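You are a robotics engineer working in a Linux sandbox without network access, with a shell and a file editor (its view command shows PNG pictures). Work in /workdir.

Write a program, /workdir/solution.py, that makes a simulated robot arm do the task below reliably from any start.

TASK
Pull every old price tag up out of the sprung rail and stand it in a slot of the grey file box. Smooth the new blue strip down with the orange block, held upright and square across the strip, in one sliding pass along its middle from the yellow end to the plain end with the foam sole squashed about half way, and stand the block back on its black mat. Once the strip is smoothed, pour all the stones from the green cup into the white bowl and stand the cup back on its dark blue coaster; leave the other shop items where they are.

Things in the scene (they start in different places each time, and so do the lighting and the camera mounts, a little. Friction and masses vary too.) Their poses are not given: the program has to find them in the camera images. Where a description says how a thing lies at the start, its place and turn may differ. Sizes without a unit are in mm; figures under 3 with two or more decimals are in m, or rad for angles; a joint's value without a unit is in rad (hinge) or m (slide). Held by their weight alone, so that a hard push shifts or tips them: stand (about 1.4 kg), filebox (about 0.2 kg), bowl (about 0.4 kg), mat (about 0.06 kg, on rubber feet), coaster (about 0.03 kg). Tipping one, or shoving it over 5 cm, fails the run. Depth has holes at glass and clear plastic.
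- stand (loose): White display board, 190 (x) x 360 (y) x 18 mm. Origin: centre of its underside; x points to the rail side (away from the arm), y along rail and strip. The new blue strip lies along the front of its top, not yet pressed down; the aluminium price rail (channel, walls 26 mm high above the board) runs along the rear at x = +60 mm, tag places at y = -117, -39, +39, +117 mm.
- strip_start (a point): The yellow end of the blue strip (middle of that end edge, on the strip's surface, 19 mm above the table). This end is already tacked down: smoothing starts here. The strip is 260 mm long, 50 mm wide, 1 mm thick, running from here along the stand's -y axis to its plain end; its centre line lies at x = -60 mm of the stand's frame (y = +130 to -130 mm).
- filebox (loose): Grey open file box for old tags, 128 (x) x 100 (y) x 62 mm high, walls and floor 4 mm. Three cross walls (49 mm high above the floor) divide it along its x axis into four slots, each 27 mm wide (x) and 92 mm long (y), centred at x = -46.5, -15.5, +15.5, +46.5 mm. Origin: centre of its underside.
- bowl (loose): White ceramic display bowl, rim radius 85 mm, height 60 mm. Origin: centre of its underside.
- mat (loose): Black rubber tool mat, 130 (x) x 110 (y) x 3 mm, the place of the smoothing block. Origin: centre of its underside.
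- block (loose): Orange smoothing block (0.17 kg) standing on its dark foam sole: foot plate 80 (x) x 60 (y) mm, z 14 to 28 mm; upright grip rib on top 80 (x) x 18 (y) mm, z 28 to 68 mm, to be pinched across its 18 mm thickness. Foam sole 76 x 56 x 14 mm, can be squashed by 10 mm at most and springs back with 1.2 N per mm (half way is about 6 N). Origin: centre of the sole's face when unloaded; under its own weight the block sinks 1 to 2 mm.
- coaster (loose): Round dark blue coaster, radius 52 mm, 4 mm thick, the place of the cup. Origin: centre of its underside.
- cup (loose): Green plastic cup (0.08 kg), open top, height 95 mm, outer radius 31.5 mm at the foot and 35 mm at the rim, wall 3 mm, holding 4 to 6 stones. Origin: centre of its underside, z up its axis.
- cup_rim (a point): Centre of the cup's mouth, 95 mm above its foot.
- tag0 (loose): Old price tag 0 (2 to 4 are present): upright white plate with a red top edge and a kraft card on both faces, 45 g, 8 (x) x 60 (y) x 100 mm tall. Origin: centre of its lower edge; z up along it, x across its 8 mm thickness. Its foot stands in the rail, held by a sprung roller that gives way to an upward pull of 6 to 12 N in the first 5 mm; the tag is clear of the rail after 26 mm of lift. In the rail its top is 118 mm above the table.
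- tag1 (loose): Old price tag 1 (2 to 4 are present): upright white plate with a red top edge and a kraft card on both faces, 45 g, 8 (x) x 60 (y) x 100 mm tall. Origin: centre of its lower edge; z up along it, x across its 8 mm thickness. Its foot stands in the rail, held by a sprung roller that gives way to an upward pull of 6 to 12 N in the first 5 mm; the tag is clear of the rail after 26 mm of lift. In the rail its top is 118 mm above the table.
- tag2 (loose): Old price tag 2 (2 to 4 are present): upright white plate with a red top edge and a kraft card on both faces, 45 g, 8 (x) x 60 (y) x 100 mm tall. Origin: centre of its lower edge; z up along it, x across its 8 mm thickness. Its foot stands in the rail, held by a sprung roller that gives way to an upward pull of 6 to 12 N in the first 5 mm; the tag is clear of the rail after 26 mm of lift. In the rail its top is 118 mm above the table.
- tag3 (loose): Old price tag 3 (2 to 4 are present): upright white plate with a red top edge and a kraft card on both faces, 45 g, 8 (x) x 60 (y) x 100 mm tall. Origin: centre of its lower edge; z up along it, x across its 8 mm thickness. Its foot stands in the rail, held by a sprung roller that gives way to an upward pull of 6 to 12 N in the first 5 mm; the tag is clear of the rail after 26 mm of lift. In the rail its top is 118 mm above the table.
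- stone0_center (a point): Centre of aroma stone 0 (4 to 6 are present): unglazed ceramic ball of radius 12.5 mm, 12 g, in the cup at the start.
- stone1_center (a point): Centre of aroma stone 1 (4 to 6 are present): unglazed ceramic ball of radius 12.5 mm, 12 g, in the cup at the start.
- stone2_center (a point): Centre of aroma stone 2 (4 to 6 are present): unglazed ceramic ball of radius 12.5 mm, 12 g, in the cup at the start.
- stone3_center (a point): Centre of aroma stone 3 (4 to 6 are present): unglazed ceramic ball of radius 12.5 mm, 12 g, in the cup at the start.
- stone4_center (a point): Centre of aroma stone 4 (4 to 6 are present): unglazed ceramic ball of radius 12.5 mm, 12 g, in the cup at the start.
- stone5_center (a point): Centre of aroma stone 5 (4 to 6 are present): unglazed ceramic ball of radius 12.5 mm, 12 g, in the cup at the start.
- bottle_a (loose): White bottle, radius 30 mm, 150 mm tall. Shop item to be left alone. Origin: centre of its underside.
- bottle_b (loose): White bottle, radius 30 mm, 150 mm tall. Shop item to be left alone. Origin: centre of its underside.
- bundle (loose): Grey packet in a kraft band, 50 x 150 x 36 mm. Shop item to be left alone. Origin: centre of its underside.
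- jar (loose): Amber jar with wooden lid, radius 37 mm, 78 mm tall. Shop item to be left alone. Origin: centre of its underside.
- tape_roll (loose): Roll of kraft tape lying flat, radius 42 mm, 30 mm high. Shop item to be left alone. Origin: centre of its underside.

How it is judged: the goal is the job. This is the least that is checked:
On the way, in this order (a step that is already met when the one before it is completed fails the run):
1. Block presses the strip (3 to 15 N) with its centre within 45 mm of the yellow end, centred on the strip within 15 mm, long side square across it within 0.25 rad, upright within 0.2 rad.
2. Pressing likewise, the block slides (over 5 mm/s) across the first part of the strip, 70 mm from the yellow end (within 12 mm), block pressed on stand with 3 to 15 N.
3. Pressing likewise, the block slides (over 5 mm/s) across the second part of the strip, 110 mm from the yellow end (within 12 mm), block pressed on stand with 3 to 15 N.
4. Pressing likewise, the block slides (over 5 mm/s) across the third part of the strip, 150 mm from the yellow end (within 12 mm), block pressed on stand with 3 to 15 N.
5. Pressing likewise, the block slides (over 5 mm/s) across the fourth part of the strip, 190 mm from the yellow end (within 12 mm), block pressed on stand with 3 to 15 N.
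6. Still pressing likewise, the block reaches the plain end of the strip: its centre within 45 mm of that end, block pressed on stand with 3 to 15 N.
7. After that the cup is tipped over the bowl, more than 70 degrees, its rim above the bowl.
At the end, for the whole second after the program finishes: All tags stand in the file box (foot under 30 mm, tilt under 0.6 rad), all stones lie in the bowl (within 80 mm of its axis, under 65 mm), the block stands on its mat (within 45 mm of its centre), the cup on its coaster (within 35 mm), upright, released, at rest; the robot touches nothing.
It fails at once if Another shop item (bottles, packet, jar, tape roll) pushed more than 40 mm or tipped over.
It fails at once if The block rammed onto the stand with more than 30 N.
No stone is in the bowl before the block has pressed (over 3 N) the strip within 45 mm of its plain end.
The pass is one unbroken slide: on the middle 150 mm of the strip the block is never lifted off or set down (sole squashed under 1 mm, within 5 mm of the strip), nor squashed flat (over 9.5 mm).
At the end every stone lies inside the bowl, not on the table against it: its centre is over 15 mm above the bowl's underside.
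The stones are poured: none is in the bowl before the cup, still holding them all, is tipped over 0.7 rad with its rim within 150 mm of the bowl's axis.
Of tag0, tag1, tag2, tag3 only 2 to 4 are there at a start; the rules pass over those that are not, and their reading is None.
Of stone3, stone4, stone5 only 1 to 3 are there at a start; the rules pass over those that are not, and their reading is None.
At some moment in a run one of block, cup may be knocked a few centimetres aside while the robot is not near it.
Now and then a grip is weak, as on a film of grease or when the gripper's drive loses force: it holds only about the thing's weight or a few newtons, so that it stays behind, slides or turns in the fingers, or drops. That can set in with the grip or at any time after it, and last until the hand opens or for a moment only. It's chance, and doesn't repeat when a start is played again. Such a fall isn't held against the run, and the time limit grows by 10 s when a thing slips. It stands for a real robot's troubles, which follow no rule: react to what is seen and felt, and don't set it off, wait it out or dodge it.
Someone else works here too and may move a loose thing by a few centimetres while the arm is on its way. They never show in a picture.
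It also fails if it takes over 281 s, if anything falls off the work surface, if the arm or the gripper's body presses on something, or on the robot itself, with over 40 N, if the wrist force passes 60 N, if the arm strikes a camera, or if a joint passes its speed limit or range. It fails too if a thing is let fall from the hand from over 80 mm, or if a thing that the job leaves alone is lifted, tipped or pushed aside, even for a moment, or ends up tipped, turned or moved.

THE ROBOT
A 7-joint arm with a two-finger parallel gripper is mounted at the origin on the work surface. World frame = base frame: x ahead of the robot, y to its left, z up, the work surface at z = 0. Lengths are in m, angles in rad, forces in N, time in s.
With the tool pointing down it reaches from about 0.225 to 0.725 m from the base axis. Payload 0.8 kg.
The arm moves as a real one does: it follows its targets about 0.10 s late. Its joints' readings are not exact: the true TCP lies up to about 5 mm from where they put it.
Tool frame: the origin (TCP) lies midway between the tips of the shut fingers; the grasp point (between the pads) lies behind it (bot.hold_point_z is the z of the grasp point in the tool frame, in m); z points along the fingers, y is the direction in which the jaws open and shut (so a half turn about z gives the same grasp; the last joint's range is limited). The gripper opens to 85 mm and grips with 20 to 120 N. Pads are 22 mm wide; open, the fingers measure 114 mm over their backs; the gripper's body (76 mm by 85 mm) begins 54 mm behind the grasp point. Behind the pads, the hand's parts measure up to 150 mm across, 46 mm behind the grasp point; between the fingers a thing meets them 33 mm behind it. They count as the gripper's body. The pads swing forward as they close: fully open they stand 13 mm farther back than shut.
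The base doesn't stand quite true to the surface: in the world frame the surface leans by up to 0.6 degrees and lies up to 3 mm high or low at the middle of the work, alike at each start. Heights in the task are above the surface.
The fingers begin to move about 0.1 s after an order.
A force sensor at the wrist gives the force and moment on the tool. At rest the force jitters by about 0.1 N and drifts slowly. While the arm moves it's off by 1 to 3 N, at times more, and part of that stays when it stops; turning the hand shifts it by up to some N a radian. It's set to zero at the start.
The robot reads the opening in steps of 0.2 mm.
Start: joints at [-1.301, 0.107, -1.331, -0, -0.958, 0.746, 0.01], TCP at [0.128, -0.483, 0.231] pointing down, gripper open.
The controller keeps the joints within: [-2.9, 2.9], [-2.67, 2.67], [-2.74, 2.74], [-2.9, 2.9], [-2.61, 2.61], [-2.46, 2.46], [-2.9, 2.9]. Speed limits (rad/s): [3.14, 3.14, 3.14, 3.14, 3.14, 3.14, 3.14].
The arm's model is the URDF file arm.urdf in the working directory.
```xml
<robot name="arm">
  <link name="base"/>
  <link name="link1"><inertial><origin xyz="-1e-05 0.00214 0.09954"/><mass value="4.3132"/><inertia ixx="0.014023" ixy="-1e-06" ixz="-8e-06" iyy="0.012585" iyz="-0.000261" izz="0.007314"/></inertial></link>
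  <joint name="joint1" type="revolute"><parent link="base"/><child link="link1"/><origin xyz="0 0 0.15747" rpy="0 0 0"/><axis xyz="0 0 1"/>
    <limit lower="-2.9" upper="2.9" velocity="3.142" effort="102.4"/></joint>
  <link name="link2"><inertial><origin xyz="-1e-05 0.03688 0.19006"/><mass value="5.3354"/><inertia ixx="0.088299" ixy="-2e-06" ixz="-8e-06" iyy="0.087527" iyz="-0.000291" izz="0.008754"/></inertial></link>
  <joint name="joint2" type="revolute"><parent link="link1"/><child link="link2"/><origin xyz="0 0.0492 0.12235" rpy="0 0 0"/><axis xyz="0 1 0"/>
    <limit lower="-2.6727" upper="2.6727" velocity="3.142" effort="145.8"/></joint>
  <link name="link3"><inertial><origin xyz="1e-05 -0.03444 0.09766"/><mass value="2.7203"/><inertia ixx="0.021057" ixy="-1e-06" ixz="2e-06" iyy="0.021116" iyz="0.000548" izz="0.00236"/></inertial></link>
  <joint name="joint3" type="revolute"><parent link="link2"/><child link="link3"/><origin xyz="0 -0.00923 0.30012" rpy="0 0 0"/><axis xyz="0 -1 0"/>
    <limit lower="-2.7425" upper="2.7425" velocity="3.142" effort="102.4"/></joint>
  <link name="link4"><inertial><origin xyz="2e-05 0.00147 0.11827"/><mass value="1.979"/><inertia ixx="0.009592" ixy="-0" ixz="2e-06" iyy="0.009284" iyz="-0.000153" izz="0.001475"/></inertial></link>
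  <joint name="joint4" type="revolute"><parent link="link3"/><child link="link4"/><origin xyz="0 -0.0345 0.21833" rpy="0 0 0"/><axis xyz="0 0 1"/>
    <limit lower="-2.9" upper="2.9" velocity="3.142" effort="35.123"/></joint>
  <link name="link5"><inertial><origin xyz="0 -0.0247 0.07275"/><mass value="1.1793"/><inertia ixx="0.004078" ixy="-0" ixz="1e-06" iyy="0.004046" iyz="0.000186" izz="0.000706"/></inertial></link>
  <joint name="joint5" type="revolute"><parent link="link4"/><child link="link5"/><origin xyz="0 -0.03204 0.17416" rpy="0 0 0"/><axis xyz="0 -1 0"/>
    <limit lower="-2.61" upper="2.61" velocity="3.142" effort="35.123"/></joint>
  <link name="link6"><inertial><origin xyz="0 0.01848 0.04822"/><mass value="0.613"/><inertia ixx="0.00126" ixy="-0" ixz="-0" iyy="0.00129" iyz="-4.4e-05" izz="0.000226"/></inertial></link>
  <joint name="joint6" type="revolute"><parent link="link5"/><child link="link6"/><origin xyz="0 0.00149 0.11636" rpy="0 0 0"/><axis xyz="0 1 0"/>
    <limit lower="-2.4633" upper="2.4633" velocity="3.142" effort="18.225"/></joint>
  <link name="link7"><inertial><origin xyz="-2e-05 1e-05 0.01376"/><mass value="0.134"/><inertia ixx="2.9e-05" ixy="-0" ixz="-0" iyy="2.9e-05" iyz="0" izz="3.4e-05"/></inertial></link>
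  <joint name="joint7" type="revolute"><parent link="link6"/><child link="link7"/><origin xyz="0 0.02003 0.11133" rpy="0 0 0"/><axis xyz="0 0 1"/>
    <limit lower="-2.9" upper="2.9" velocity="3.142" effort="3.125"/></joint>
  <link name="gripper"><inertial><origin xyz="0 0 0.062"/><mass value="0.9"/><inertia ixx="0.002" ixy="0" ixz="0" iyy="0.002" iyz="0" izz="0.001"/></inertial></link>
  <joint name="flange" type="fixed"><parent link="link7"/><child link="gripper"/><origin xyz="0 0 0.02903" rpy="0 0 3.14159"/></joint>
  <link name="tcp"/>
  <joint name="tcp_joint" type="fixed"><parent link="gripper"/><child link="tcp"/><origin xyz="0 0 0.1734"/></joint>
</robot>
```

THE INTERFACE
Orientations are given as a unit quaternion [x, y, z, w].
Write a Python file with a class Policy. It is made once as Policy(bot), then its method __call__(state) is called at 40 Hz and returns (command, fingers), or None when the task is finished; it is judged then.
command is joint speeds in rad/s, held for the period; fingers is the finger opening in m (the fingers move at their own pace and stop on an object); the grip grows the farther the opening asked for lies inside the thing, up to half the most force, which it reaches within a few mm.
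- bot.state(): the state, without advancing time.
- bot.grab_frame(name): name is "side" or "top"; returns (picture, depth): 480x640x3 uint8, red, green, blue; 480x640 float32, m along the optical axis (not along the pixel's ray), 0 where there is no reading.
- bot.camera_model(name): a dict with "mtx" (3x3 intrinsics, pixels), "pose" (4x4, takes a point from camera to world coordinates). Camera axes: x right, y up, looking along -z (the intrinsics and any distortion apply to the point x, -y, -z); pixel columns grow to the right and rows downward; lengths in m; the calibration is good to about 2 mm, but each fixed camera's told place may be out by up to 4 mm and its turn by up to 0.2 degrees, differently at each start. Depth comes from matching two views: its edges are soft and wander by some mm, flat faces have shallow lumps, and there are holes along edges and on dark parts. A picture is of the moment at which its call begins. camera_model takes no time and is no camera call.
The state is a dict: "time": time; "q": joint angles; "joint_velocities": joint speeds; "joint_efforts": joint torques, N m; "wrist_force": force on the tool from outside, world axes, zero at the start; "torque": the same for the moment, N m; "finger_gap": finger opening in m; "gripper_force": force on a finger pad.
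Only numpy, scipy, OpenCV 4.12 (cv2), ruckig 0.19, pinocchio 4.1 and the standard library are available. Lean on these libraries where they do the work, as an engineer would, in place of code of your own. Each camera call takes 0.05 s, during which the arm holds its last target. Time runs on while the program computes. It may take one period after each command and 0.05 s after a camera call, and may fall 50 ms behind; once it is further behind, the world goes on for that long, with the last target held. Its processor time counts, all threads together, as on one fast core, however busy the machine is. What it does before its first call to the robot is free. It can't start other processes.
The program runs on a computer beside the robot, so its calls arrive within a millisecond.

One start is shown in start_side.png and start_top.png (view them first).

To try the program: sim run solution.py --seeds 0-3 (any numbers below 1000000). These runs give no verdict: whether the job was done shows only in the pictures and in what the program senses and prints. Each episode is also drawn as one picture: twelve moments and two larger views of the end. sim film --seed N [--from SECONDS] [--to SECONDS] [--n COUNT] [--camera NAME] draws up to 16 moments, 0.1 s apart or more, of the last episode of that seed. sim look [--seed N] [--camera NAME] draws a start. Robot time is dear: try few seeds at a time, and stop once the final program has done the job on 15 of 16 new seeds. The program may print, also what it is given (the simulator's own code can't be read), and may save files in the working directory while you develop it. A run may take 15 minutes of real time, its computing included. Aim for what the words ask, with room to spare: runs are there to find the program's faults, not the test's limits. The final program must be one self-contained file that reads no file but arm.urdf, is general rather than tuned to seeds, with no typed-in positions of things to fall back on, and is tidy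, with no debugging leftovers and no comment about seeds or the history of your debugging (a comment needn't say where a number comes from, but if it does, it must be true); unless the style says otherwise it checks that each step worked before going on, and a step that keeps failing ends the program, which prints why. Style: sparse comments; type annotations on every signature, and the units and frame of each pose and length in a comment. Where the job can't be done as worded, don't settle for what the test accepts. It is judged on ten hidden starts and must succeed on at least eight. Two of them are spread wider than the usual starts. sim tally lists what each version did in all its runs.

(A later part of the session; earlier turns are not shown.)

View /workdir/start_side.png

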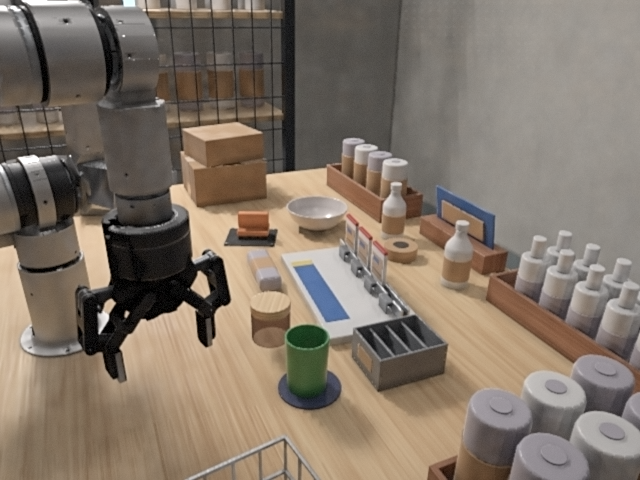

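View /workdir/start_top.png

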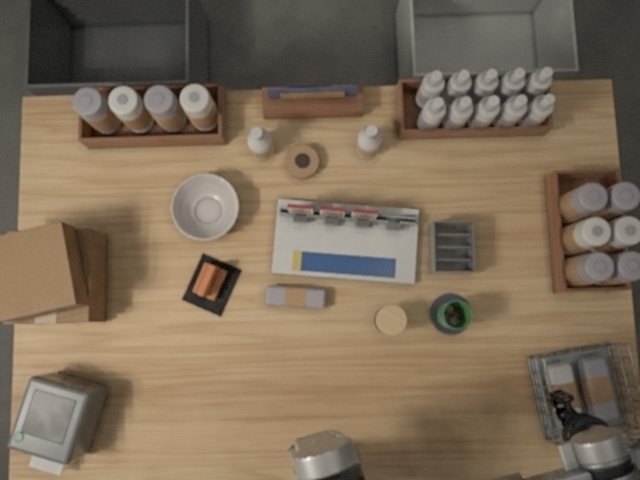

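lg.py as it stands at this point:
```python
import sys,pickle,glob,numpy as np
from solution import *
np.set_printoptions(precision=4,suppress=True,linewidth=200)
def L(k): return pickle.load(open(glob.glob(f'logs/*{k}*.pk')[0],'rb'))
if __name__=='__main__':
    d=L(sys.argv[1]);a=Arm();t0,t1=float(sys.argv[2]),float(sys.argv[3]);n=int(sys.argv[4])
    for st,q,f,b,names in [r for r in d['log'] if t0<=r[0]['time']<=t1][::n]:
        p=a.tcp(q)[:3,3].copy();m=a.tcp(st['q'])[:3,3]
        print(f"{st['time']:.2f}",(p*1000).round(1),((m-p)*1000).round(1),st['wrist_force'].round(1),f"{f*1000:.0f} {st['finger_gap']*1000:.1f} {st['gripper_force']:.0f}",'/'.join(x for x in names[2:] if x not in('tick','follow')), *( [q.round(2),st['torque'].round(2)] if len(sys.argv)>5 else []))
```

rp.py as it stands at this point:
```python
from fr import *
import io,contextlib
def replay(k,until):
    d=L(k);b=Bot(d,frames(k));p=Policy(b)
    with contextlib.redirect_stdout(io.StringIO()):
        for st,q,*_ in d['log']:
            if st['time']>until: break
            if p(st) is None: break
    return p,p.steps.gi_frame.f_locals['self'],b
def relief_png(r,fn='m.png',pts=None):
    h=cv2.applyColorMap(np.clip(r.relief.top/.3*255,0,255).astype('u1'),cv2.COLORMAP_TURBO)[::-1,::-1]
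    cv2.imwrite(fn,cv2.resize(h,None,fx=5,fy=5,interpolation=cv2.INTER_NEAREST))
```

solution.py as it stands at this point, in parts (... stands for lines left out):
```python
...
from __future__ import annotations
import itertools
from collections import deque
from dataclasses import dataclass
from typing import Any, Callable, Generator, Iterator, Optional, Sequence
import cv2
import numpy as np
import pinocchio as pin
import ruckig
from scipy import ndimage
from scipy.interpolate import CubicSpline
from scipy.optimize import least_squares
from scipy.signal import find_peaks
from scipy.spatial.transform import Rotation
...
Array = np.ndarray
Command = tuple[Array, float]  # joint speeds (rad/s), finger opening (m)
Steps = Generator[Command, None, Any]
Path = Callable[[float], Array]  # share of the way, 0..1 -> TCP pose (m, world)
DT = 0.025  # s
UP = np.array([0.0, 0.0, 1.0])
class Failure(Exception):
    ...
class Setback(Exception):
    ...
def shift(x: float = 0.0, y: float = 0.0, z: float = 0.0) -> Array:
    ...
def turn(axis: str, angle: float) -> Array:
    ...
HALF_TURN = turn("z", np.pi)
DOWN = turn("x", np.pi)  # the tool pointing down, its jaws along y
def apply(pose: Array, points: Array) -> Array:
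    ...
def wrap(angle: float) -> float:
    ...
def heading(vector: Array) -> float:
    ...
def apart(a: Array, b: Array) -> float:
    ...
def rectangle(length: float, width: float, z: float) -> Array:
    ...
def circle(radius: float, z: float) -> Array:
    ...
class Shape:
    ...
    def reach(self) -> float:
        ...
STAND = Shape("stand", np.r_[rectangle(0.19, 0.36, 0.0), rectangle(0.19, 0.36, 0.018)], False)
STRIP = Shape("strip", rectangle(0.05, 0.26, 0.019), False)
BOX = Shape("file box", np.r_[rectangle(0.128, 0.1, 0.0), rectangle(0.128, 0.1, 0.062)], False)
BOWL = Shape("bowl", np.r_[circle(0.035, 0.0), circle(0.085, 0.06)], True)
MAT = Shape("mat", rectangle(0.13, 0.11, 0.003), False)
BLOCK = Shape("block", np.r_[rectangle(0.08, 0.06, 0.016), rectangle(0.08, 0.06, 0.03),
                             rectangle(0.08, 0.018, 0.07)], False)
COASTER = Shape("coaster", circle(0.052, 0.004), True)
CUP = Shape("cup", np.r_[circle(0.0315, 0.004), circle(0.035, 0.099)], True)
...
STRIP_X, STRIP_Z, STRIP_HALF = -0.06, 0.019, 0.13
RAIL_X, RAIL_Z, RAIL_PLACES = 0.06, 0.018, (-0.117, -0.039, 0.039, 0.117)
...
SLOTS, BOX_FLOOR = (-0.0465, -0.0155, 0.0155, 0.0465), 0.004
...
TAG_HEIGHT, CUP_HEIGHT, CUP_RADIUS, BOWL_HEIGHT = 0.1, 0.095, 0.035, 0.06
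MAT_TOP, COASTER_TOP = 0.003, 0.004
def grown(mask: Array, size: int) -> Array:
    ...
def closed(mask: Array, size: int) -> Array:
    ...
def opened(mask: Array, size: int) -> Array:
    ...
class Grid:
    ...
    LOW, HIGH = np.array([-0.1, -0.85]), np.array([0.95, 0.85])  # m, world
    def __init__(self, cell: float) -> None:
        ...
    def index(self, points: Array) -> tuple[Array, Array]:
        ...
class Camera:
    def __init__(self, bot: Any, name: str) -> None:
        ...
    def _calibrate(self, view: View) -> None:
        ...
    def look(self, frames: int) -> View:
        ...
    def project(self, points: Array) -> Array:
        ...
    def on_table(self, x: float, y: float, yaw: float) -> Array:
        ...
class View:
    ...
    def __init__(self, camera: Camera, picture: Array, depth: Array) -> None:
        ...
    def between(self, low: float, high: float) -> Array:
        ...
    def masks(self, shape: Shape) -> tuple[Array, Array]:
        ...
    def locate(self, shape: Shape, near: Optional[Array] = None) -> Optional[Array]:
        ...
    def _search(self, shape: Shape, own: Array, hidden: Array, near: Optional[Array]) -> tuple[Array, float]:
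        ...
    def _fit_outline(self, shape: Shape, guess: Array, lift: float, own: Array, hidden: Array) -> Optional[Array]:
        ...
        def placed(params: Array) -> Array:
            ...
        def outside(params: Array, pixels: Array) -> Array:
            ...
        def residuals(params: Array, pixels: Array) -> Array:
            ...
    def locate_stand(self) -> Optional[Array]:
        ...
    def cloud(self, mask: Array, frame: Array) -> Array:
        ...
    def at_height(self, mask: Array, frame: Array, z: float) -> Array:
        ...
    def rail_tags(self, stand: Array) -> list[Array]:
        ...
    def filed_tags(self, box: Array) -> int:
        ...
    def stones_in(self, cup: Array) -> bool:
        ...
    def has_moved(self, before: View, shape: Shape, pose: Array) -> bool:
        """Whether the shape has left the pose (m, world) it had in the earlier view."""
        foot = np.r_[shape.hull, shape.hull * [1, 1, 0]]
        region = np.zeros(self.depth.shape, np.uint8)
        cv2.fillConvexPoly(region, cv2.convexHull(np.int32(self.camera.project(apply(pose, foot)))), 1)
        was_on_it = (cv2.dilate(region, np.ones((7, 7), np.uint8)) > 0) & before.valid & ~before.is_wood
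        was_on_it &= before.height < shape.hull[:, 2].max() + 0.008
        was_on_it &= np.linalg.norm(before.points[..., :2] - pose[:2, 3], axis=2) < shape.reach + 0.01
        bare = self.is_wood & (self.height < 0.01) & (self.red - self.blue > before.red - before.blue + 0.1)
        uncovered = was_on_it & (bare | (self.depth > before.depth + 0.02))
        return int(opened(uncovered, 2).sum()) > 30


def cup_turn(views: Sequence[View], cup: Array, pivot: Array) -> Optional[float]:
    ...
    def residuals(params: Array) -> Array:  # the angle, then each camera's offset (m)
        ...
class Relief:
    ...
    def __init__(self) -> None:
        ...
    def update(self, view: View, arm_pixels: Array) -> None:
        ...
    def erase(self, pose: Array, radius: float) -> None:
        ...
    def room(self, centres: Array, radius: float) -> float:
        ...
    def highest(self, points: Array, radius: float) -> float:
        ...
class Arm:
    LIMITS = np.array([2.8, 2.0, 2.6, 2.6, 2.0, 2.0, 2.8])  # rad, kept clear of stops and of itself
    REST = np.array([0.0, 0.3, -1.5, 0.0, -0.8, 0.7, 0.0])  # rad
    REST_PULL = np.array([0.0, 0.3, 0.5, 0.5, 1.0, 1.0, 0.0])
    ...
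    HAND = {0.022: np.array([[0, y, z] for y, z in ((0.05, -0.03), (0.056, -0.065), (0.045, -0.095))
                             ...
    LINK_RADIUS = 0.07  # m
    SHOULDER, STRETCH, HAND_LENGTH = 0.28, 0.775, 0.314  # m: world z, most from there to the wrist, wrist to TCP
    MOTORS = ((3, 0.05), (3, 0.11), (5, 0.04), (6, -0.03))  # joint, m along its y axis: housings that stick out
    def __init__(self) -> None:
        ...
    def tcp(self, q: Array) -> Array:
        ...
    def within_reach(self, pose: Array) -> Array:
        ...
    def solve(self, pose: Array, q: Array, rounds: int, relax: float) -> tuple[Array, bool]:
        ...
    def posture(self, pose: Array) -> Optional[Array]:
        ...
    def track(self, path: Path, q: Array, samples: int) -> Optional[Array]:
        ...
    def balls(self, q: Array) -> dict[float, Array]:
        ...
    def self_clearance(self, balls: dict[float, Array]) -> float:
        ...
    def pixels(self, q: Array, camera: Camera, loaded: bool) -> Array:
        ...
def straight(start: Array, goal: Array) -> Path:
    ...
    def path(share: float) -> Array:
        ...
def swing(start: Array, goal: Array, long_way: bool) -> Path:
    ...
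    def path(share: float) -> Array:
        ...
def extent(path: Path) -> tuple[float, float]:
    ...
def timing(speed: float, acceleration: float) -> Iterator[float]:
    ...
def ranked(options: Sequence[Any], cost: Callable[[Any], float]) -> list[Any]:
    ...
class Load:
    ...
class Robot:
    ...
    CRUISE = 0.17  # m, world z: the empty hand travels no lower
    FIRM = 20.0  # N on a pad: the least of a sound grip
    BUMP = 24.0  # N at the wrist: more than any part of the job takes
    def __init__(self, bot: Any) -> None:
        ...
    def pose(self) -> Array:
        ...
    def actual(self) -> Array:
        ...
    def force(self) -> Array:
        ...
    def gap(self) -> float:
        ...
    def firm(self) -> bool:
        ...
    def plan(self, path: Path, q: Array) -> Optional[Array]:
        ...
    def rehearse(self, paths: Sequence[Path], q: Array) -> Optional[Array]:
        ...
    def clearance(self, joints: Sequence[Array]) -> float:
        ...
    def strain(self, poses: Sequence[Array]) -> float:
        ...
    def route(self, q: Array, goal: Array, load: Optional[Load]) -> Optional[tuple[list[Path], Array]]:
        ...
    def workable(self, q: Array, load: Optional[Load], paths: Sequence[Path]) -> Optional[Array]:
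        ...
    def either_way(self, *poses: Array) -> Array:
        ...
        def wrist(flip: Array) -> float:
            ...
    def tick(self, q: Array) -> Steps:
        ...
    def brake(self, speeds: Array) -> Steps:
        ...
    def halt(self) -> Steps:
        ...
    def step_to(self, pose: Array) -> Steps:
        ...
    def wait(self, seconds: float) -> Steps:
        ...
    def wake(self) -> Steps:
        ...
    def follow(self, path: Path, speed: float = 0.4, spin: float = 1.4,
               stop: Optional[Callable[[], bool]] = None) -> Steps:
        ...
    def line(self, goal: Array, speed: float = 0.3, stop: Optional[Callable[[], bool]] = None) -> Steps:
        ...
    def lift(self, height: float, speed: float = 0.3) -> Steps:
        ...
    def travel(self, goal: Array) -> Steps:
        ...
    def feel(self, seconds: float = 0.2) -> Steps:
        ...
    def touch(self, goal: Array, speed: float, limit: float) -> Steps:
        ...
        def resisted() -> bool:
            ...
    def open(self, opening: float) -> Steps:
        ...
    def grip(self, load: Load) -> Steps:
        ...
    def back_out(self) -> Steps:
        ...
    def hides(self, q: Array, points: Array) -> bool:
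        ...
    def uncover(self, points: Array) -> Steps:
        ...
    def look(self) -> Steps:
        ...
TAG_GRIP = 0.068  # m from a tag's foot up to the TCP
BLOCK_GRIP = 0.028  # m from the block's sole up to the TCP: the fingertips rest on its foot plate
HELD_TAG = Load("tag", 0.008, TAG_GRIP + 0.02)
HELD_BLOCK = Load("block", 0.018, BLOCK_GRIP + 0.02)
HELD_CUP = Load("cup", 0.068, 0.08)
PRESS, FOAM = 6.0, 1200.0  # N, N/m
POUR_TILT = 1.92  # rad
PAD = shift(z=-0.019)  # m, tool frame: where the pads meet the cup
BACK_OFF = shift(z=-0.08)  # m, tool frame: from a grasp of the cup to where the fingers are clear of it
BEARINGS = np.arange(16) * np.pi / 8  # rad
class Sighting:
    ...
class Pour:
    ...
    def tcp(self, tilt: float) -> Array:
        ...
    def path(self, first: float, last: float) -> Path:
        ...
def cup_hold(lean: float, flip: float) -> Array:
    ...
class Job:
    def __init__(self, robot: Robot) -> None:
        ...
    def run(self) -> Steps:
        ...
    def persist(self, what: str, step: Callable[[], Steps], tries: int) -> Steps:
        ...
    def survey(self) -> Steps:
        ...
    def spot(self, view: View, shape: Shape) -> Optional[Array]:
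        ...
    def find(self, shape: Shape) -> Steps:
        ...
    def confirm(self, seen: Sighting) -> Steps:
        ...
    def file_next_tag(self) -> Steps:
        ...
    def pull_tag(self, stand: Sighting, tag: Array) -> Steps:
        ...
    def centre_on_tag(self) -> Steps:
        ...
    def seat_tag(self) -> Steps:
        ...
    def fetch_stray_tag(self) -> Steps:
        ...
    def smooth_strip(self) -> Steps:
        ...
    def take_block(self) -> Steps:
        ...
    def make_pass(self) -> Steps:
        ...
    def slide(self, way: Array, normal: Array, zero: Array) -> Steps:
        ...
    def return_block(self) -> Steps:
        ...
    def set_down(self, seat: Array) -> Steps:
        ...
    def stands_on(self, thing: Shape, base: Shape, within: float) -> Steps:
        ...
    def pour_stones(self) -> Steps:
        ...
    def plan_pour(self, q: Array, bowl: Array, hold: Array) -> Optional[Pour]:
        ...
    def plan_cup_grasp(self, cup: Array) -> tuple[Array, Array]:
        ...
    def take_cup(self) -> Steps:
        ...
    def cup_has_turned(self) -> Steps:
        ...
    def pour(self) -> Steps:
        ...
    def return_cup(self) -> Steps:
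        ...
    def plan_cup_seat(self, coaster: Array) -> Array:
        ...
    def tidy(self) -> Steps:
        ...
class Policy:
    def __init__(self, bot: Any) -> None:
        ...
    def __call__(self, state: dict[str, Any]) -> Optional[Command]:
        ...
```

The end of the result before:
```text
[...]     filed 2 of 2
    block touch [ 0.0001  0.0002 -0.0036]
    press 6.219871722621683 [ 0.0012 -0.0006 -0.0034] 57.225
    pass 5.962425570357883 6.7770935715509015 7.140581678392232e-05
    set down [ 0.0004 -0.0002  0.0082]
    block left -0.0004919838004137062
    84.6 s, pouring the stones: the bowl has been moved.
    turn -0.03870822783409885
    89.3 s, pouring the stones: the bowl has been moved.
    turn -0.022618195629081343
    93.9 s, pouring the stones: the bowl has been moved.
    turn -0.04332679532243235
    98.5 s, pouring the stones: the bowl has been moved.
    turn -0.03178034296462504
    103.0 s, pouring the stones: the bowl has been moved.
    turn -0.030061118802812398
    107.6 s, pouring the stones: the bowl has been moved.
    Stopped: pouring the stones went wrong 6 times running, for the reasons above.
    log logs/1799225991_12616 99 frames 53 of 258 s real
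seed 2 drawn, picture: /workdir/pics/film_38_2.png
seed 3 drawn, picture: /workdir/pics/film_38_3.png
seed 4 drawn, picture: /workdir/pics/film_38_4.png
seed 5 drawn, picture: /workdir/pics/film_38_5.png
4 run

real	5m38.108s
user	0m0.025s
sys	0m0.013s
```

```bash
cd /workdir; cat > t3.py <<'E'
from rp import *
import inspect,textwrap
src=textwrap.dedent(inspect.getsource(View.has_moved)).replace("return int(opened(uncovered, 2).sum()) > 30","return locals()")
exec(src);orig=View.has_moved
rows=[]
def spy(s,bf,sh,po):
    l=has_moved(s,bf,sh,po);u=opened(l['uncovered'],2);rec.append((sh.name,s.camera.name,int(u.sum())))
    if u.sum()>30 and len(rows)<6 and sum(r[2]>30 for r in rec)<=2:
        def im(v): return np.uint8(np.clip(np.dstack([v.light*np.exp(v.red),v.light,v.light*np.exp(v.blue)]),0,255))
        def hm(v): return cv2.applyColorMap(np.clip((np.nan_to_num(v.height,nan=-1)+.02)/.15*255,0,255).astype('u1'),cv2.COLORMAP_TURBO)[...,::-1]
        m=np.uint8(np.dstack([u&l['bare'],u&~l['bare'],l['was_on_it']])*255)
        rows.append(np.hstack([crop(np.ascontiguousarray(x),s.camera,po[:3,3],60,3) for x in(im(bf),im(s),hm(bf),hm(s),m)]))
    return orig(s,bf,sh,po)
View.has_moved=spy
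for k in sys.argv[1:]:
    rec=[];replay(k,999);print([r for r in rec if r[2]>3])
if rows: cv2.imwrite('m.png',np.vstack(rows))
E
python3 t3.py 12618 12616 12613 12614; python3 lg.py 12616 67 73 6
```

View /workdir/m.png

```text
67.02 [ 431.7 -219.    88.8] [ 0.2 -0.3  2.1] [-0.2 -0.8 -1.9] 0 17.3 64 smooth_strip/return_block/travel
67.17 [ 431.7 -219.    77.5] [ 1.4 -1.  11. ] [-0.6 -0.7 -0.8] 0 17.3 64 smooth_strip/return_block/travel
67.32 [ 431.7 -219.    69.1] [-0.   0.2  6. ] [-0.6 -0.8 -2.2] 0 17.3 64 smooth_strip/return_block/travel
67.47 [ 431.7 -219.    68.7] [-0.7  0.6 -0.4] [-0.3 -0.4 -2.3] 0 17.3 64 smooth_strip/return_block/confirm/wait
67.72 [ 431.7 -219.    68.7] [ 0.2  0.  -0.1] [-0.1 -0.4 -1.8] 0 17.3 64 smooth_strip/return_block/set_down/touch/wait
67.87 [ 431.7 -219.    68.7] [ 0.1  0.  -0.2] [-0.4 -0.3 -2.1] 0 17.3 64 smooth_strip/return_block/set_down/touch/feel
68.02 [ 431.7 -219.    66. ] [ 0.5 -0.2  2.7] [-0.1 -0.6 -1.7] 0 17.3 64 smooth_strip/return_block/set_down/touch/line
68.17 [ 431.7 -219.    60. ] [ 1.1 -0.5  5.4] [ 0.2 -1.2 -1.9] 0 17.3 64 smooth_strip/return_block/set_down/touch/line
68.32 [ 431.7 -219.1   54. ] [-0.2  0.1  4.4] [-0.  -1.3 -2.2] 0 17.3 64 smooth_strip/return_block/set_down/touch/line
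68.47 [ 431.8 -219.1   48. ] [ 0.3 -0.1  4.6] [ 0.3 -0.6 -1.7] 0 17.3 64 smooth_strip/return_block/set_down/touch/line
68.62 [ 431.8 -219.2   42.2] [ 0.1 -0.   4.4] [-0.8 -0.5 -1.9] 0 17.3 64 smooth_strip/return_block/set_down/touch/line
68.77 [ 431.8 -219.2   40.7] [-0.2  0.1  0.5] [-0.3 -0.7 -1.9] 0 17.3 64 smooth_strip/return_block/set_down/touch/wait
68.92 [ 431.8 -219.2   40.7] [ 0.3 -0.1  0. ] [ 0.2 -0.5 -1.2] 0 17.3 64 smooth_strip/return_block/set_down/touch/wait
69.07 [ 431.8 -219.2   40.7] [ 0.  -0.  -0.2] [-0.6 -0.3 -2.2] 0 17.3 64 smooth_strip/return_block/set_down/touch/feel
69.22 [ 431.8 -219.2   40.6] [ 0.3 -0.1 -0. ] [-0.5 -0.5 -2.1] 0 17.3 64 smooth_strip/return_block/set_down/touch/line
69.37 [ 431.8 -219.2   38.8] [ 0.5 -0.2  1.9] [-0.1 -0.8 -1.6] 0 17.3 64 smooth_strip/return_block/set_down/touch/line
69.52 [ 431.8 -219.2   36.6] [ 0.5 -0.2  2.1] [-0.4 -0.6 -1.2] 0 17.3 64 smooth_strip/return_block/set_down/touch/line
69.67 [ 432.2 -219.4   37.1] [-0.   0.  -0.3] [-1.  -0.1  1.3] 45 17.3 64 smooth_strip/return_block/open
69.82 [ 432.2 -219.4   37.1] [ 0.6 -0.2 -0.3] [ 0.3 -0.9  0.2] 45 23.1 0 smooth_strip/return_block/open
69.97 [ 432.2 -219.4   37.2] [ 0.5 -0.2 -0.4] [ 0.2 -0.9 -0. ] 45 44.4 0 smooth_strip/return_block/lift/line
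70.12 [ 432.2 -219.4   44.1] [-0.1  0.1 -7.6] [-0.5 -0.4  0.1] 45 44.9 0 smooth_strip/return_block/lift/line
70.27 [ 432.2 -219.4   70.2] [ -2.5   1.2 -23.3] [0.3 0.  1. ] 45 44.9 0 smooth_strip/return_block/lift/line
70.42 [ 432.2 -219.4   97.9] [  1.   -0.6 -19.6] [-0.2 -0.4  1.6] 45 44.9 0 smooth_strip/return_block/lift/line
70.57 [ 432.2 -219.4  107. ] [ 2.2 -1.2 -3.6] [-0.3 -0.2  1.2] 45 44.9 0 smooth_strip/return_block/lift/line
70.72 [ 432.2 -219.4  108.5] [ 0.4 -0.  -1.4] [-0.2 -0.6 -0.1] 45 44.9 0 smooth_strip/return_block/stands_on/find/uncover/travel
70.87 [ 432.2 -219.4  125.2] [ -1.4   0.9 -15.8] [-1.2 -0.5 -1.2] 45 44.9 0 smooth_strip/return_block/stands_on/find/uncover/travel
71.02 [ 432.2 -219.4  153.4] [ -0.5   0.4 -22.2] [0.3 0.8 0.5] 45 44.9 0 smooth_strip/return_block/stands_on/find/uncover/travel
71.17 [ 432.2 -219.4  169. ] [ 1.8 -0.8 -8.5] [-0.5  1.1  1. ] 45 44.9 0 smooth_strip/return_block/stands_on/find/uncover/travel
71.32 [ 432.1 -219.5  170. ] [ 1.3 -0.3  0.5] [-0.1 -0.2  0.5] 45 44.9 0 smooth_strip/return_block/stands_on/find/uncover/travel
71.47 [ 423.9 -225.2  170. ] [7.7 5.3 0.1] [ 0.3 -0.   0.3] 45 44.9 0 smooth_strip/return_block/stands_on/find/uncover/travel
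71.62 [ 397.2 -242.   170. ] [22.1 13.4  0.4] [-1.  -1.  -0.6] 45 44.9 0 smooth_strip/return_block/stands_on/find/uncover/travel
71.77 [ 353.7 -263.9  170. ] [34.3 16.3  0.6] [ 3.1 -0.5  1.3] 45 44.9 0 smooth_strip/return_block/stands_on/find/uncover/travel
71.92 [ 311.5 -279.3  170. ] [31.6 10.4  1.4] [-0.2 -1.3  0.1] 45 44.9 0 smooth_strip/return_block/stands_on/find/uncover/travel
72.07 [ 287.3 -285.8  170. ] [17.5  3.8  2. ] [-0.2 -0.7  0.3] 45 44.9 0 smooth_strip/return_block/stands_on/find/uncover/travel
72.22 [ 281.2 -287.1  170. ] [3.8 0.2 2. ] [-0.2 -0.   0.2] 45 44.9 0 smooth_strip/return_block/stands_on/find/uncover/travel
72.37 [ 281.2 -287.1  170. ] [ 0.6 -0.3  0.8] [ 0.1 -0.5  0.3] 45 44.9 0 smooth_strip/return_block/stands_on/find/look/wait
72.78 [ 281.2 -287.1  170. ] [ 0.5 -0.2  0.5] [-0.3 -0.7  0. ] 45 44.9 0 pour_stones/take_cup/find/look/wait
Traceback (most recent call last):
  File "/workdir/t3.py", line 16, in <module>
    rec=[];replay(k,999);print([r for r in rec if r[2]>3])
           ~~~~~~^^^^^^^
  File "/workdir/rp.py", line 9, in replay
    return p,p.steps.gi_frame.f_locals['self'],b
             ^^^^^^^^^^^^^^^^^^^^^^^^^
AttributeError: 'NoneType' object has no attribute 'f_locals'
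```

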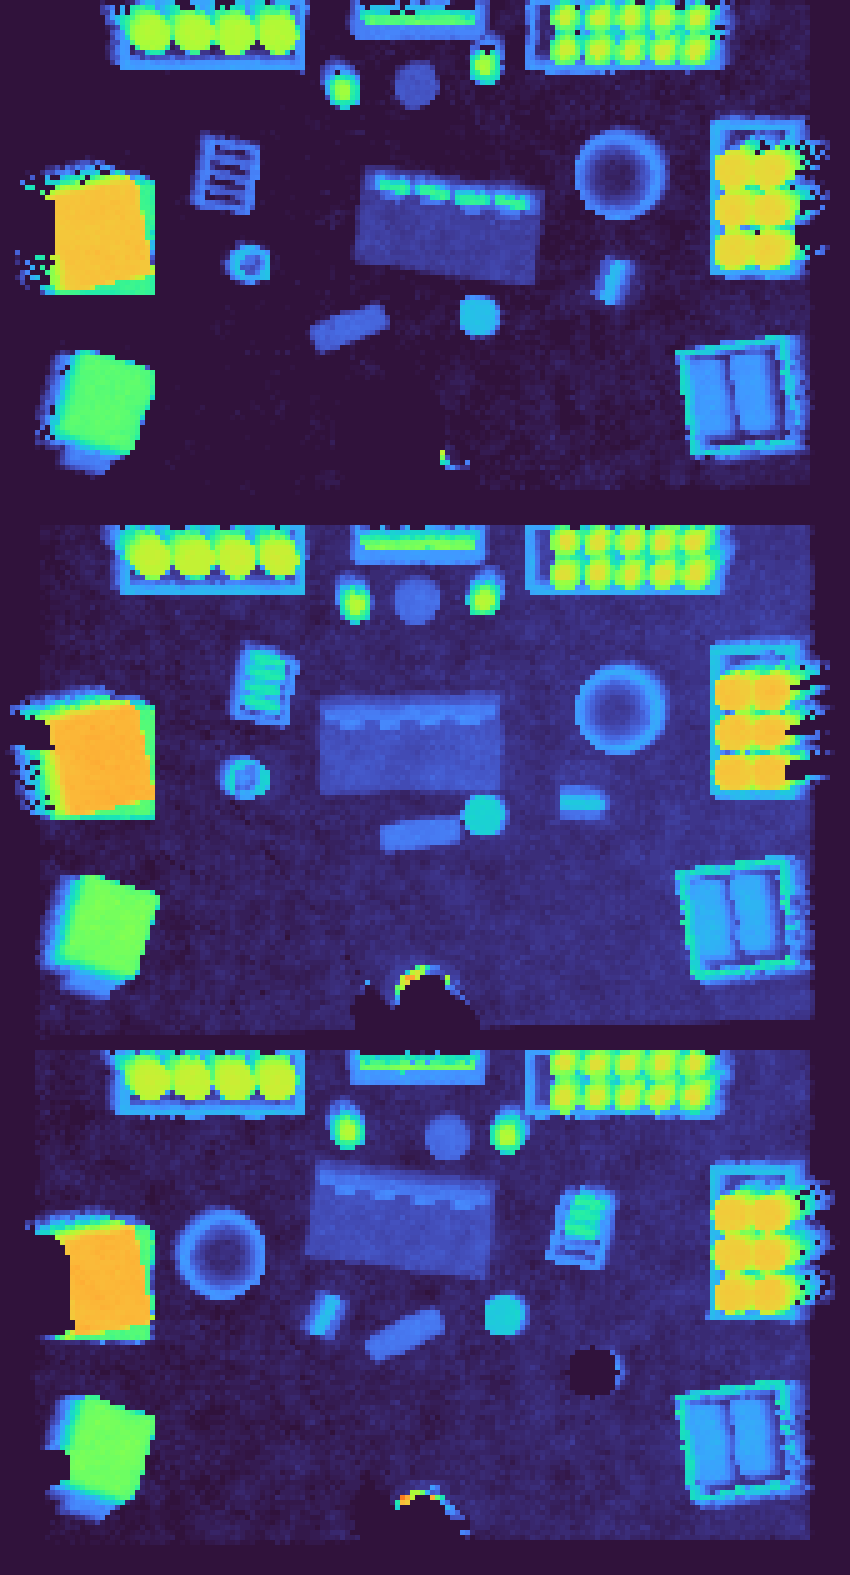

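```bash
cd /workdir; sed -i "s/p=Policy(b)$/p=Policy(b);job=p.steps.gi_frame.f_locals['self']/; s/return p,p.steps.gi_frame.f_locals\['self'\],b/return p,job,b/" rp.py; python3 t3.py 12618 12616 12613 12614
```

View /workdir/m.png

```text
[('mat', 'top', 4), ('mat', 'side', 595), ('mat', 'side', 489), ('mat', 'top', 4), ('mat', 'side', 530), ('mat', 'top', 4), ('mat', 'side', 500), ('mat', 'top', 4), ('mat', 'side', 484), ('mat', 'top', 4), ('mat', 'side', 505)]
[('block', 'side', 4), ('mat', 'top', 12), ('cup', 'top', 4), ('bowl', 'top', 229), ('bowl', 'top', 327), ('bowl', 'top', 281), ('bowl', 'top', 307), ('bowl', 'top', 284), ('bowl', 'top', 295)]
[('stand', 'side', 4), ('bowl', 'top', 383), ('bowl', 'side', 6)]
[('file box', 'side', 10), ('stand', 'side', 4), ('bowl', 'side', 4)]
```

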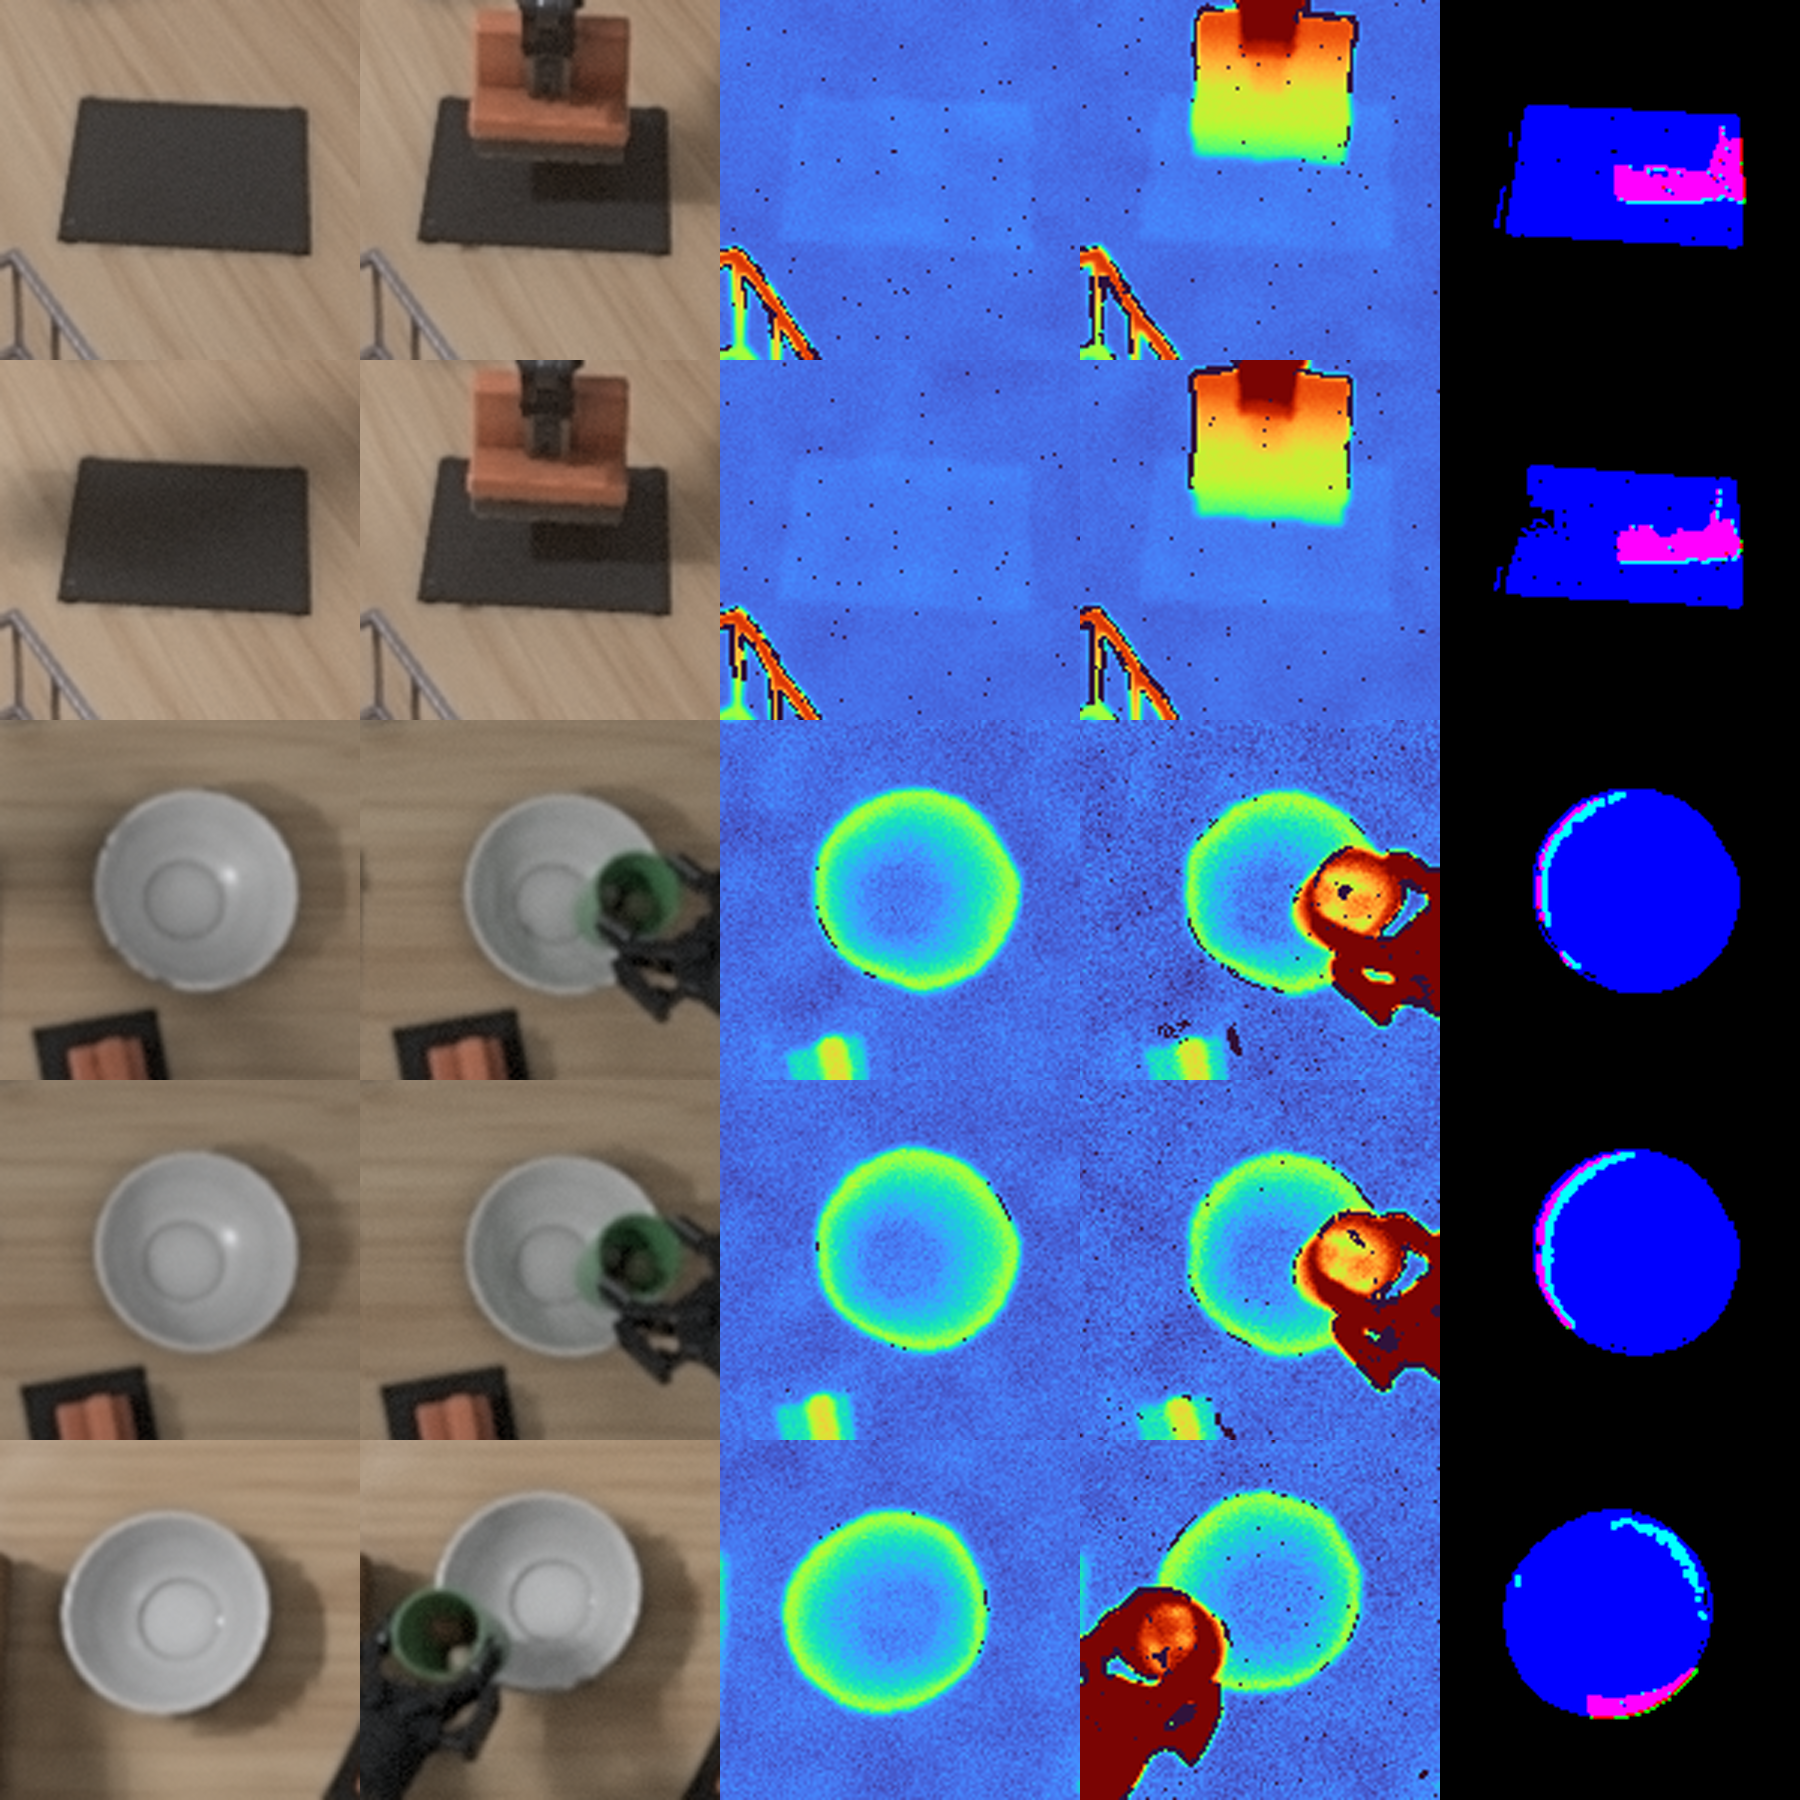

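```bash
cd /workdir; python3 lg.py 12616 76 86 10; python3 - <<'E'
from rp import *
p,j,b=replay('12616',75);r=p.robot
print(j.known['cup'][:3,3],(np.linalg.inv(r.top.table)@j.known['cup'])[:3,3],r.top.table[2],r.side.table[2],j.known['bowl'][:3,3])
def g(t,n): return [f for f in b.F if f[0]>=t and f[1]==n][0][3][0]
c=j.known['cup'][:3,3]+[0,0,.07];w=j.known['bowl'][:3,3]+[0,0,.07]
cv2.imwrite('m.png',np.hstack([crop(g(75,'side'),r.side,c),crop(g(79,'side'),r.side,c),crop(g(79,'side'),r.side,w,80,3),crop(g(88.5,'side'),r.side,w,80,3)]))
E
```

View /workdir/m.png

```text
76.01 [408.4 318.8 109.5] [-1.  -0.4  3.1] [-0.5 -0.8 -1.5] 85 85.0 0 pour_stones/take_cup/travel
76.36 [408.4 318.8 109.4] [ 0.   0.  -0.3] [ 0.1 -0.9 -0.4] 85 85.0 0 pour_stones/take_cup/touch/wait
76.61 [407.7 319.6 108.7] [ 0.9 -0.7  0.7] [ 0.5 -0.7  0.5] 85 85.0 0 pour_stones/take_cup/touch/line
76.86 [399.3 327.9 100.3] [ 4.3 -4.4  3.5] [ 0.4 -0.3  0.2] 85 85.0 0 pour_stones/take_cup/touch/line
77.11 [390.6 336.5  91.6] [ 4.1 -3.9  3.8] [ 0.4 -0.5  0. ] 85 85.0 0 pour_stones/take_cup/touch/line
77.36 [381.9 345.2  83. ] [ 4.2 -3.9  3.9] [-0.3 -0.6 -0.2] 85 85.0 0 pour_stones/take_cup/touch/line
77.61 [373.2 353.8  74.3] [ 4.2 -3.9  3.9] [ 0.6 -1.2  0.1] 85 85.0 0 pour_stones/take_cup/touch/line
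77.86 [364.5 362.4  65.7] [ 4.2 -3.8  3.9] [ 0.  -1.2  0.4] 85 85.0 0 pour_stones/take_cup/touch/line
78.11 [362.1 364.9  63.2] [-0.4  0.  -0. ] [-0.3 -0.6 -0. ] 85 85.0 0 pour_stones/take_cup/touch/wait
78.36 [362.1 364.9  63.2] [ 0.4  0.1 -0.1] [ 0.3 -0.7  0.3] 0 85.0 0 pour_stones/take_cup/grip
78.61 [362.1 364.9  63.2] [0.2 0.4 0.6] [ 0.2 -0.3  1.7] 0 66.4 66 pour_stones/take_cup/grip
78.86 [362.1 364.9  73.7] [ 0.7  0.2 -9.5] [ 1.1 -1.3 -1.5] 0 67.7 4 pour_stones/take_cup/lift/line
79.11 [362.1 364.9  93.4] [-0.5  0.3 -9.1] [ 1.  -0.3  0. ] 0 68.4 4 pour_stones/take_cup/lift/line
79.36 [362.1 364.9  98.2] [ 0.4  0.1 -0.3] [ 0.7 -0.3 -1. ] 0 66.4 68 pour_stones/pour/find/look/wait
79.88 [362.1 364.9 101.4] [ 0.1 -0.1 -3.2] [ 0.2 -0.8 -1.6] 0 66.4 68 pour_stones/pour/travel
80.12 [362.1 364.9 134.7] [ -0.5  -0.2 -18.8] [-0.8 -0.7 -2.5] 0 66.4 68 pour_stones/pour/travel
80.38 [362.1 364.9 158.6] [ 0.8  0.4 -4.7] [ 1.3 -0.  -0.2] 0 66.4 68 pour_stones/pour/travel
80.62 [364.2 363.6 159.1] [-2.1  1.1 -0.4] [-0.  -0.7 -1.6] 0 66.4 68 pour_stones/pour/travel
80.88 [388.8 347.6 159.1] [-15.1   9.9   0.6] [-0.3  0.9 -1.3] 0 66.4 68 pour_stones/pour/travel
81.12 [434.1 312.1 159.1] [-21.6  17.1   0.3] [-0.5 -0.2 -2.3] 0 66.4 68 pour_stones/pour/travel
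81.38 [478.1 268.9 159.1] [-19.8  19.6   0.1] [ 0.8 -2.9 -1.8] 0 66.4 68 pour_stones/pour/travel
81.62 [517.6 219.6 159.1] [-17.9  22.2   0. ] [ 0.1  0.2 -0.6] 0 66.4 68 pour_stones/pour/travel
81.88 [551.9 164.9 159.1] [-15.6  24.7  -0.1] [ 1.4 -0.3 -3.4] 0 66.4 68 pour_stones/pour/travel
82.12 [580.2 105.1 159.1] [-13.1  26.9  -0.3] [ 1.  -0.1 -1. ] 0 66.4 68 pour_stones/pour/travel
82.38 [602.   41.2 159.1] [-10.2  29.   -0.4] [ 0.3 -1.4 -2.2] 0 66.4 68 pour_stones/pour/travel
82.62 [616.5 -26.4 159.1] [-7.  30.7 -0.6] [-1.  -0.9 -2.4] 0 66.4 68 pour_stones/pour/travel
82.88 [623.2 -96.6 159.1] [-3.6 32.  -0.7] [-1.6 -0.8 -1.9] 0 66.4 68 pour_stones/pour/travel
83.12 [ 621.8 -168.6  159.1] [ 0.  33.  -0.9] [-0.3 -1.8 -2.4] 0 66.4 68 pour_stones/pour/travel
83.38 [ 611.9 -241.5  159.1] [ 3.9 33.5 -1. ] [ 0.3 -0.5 -1.9] 0 66.4 68 pour_stones/pour/travel
83.62 [ 595.7 -306.2  159.1] [ 5.5 26.3 -1.3] [-2.  -0.7 -1. ] 0 66.4 68 pour_stones/pour/travel
83.88 [ 587.2 -332.3  159.1] [ 1.   6.6 -1. ] [-0.6 -0.6 -1.6] 0 66.4 68 pour_stones/pour/travel
84.12 [ 587.  -333.   155.9] [0.3 1.5 3.1] [-0.4 -0.4 -1.7] 0 66.4 68 pour_stones/pour/travel
84.38 [ 587.  -333.   138.6] [ 1.7 -0.8  9.7] [ 0.  -1.7  3.5] 0 66.4 68 pour_stones/pour/travel
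84.67 [ 587.  -333.   137.9] [ 0.1  0.1 -0.4] [-0.8 -0.4 -1.1] 0 66.4 68 back_out/lift/line
84.92 [ 587.  -333.   154.4] [ -0.5   0.1 -14.4] [-0.8 -1.9 -1.6] 0 66.4 68 back_out/lift/line
85.17 [ 587.  -333.   167.8] [ 0.9 -1.  -1. ] [ 0.3 -1.2 -0.5] 0 66.4 68 back_out/lift/line
85.61 [ 585.3 -333.6  167.8] [ 1.5  0.5 -0.4] [-0.2 -0.6 -1.9] 0 66.4 68 pour_stones/pour/find/uncover/travel
85.86 [ 554.5 -344.8  168.1] [19.3  7.2 -0. ] [ 0.  -1.1 -3.7] 0 66.4 68 pour_stones/pour/find/uncover/travel
[ 0.3706  0.3541 -0.0058] [0.3706 0.3541 0.    ] [ 0.0007 -0.0059  1.     -0.004 ] [ 0.0022 -0.0024  1.      0.0046] [ 0.594  -0.2903 -0.0018]
```

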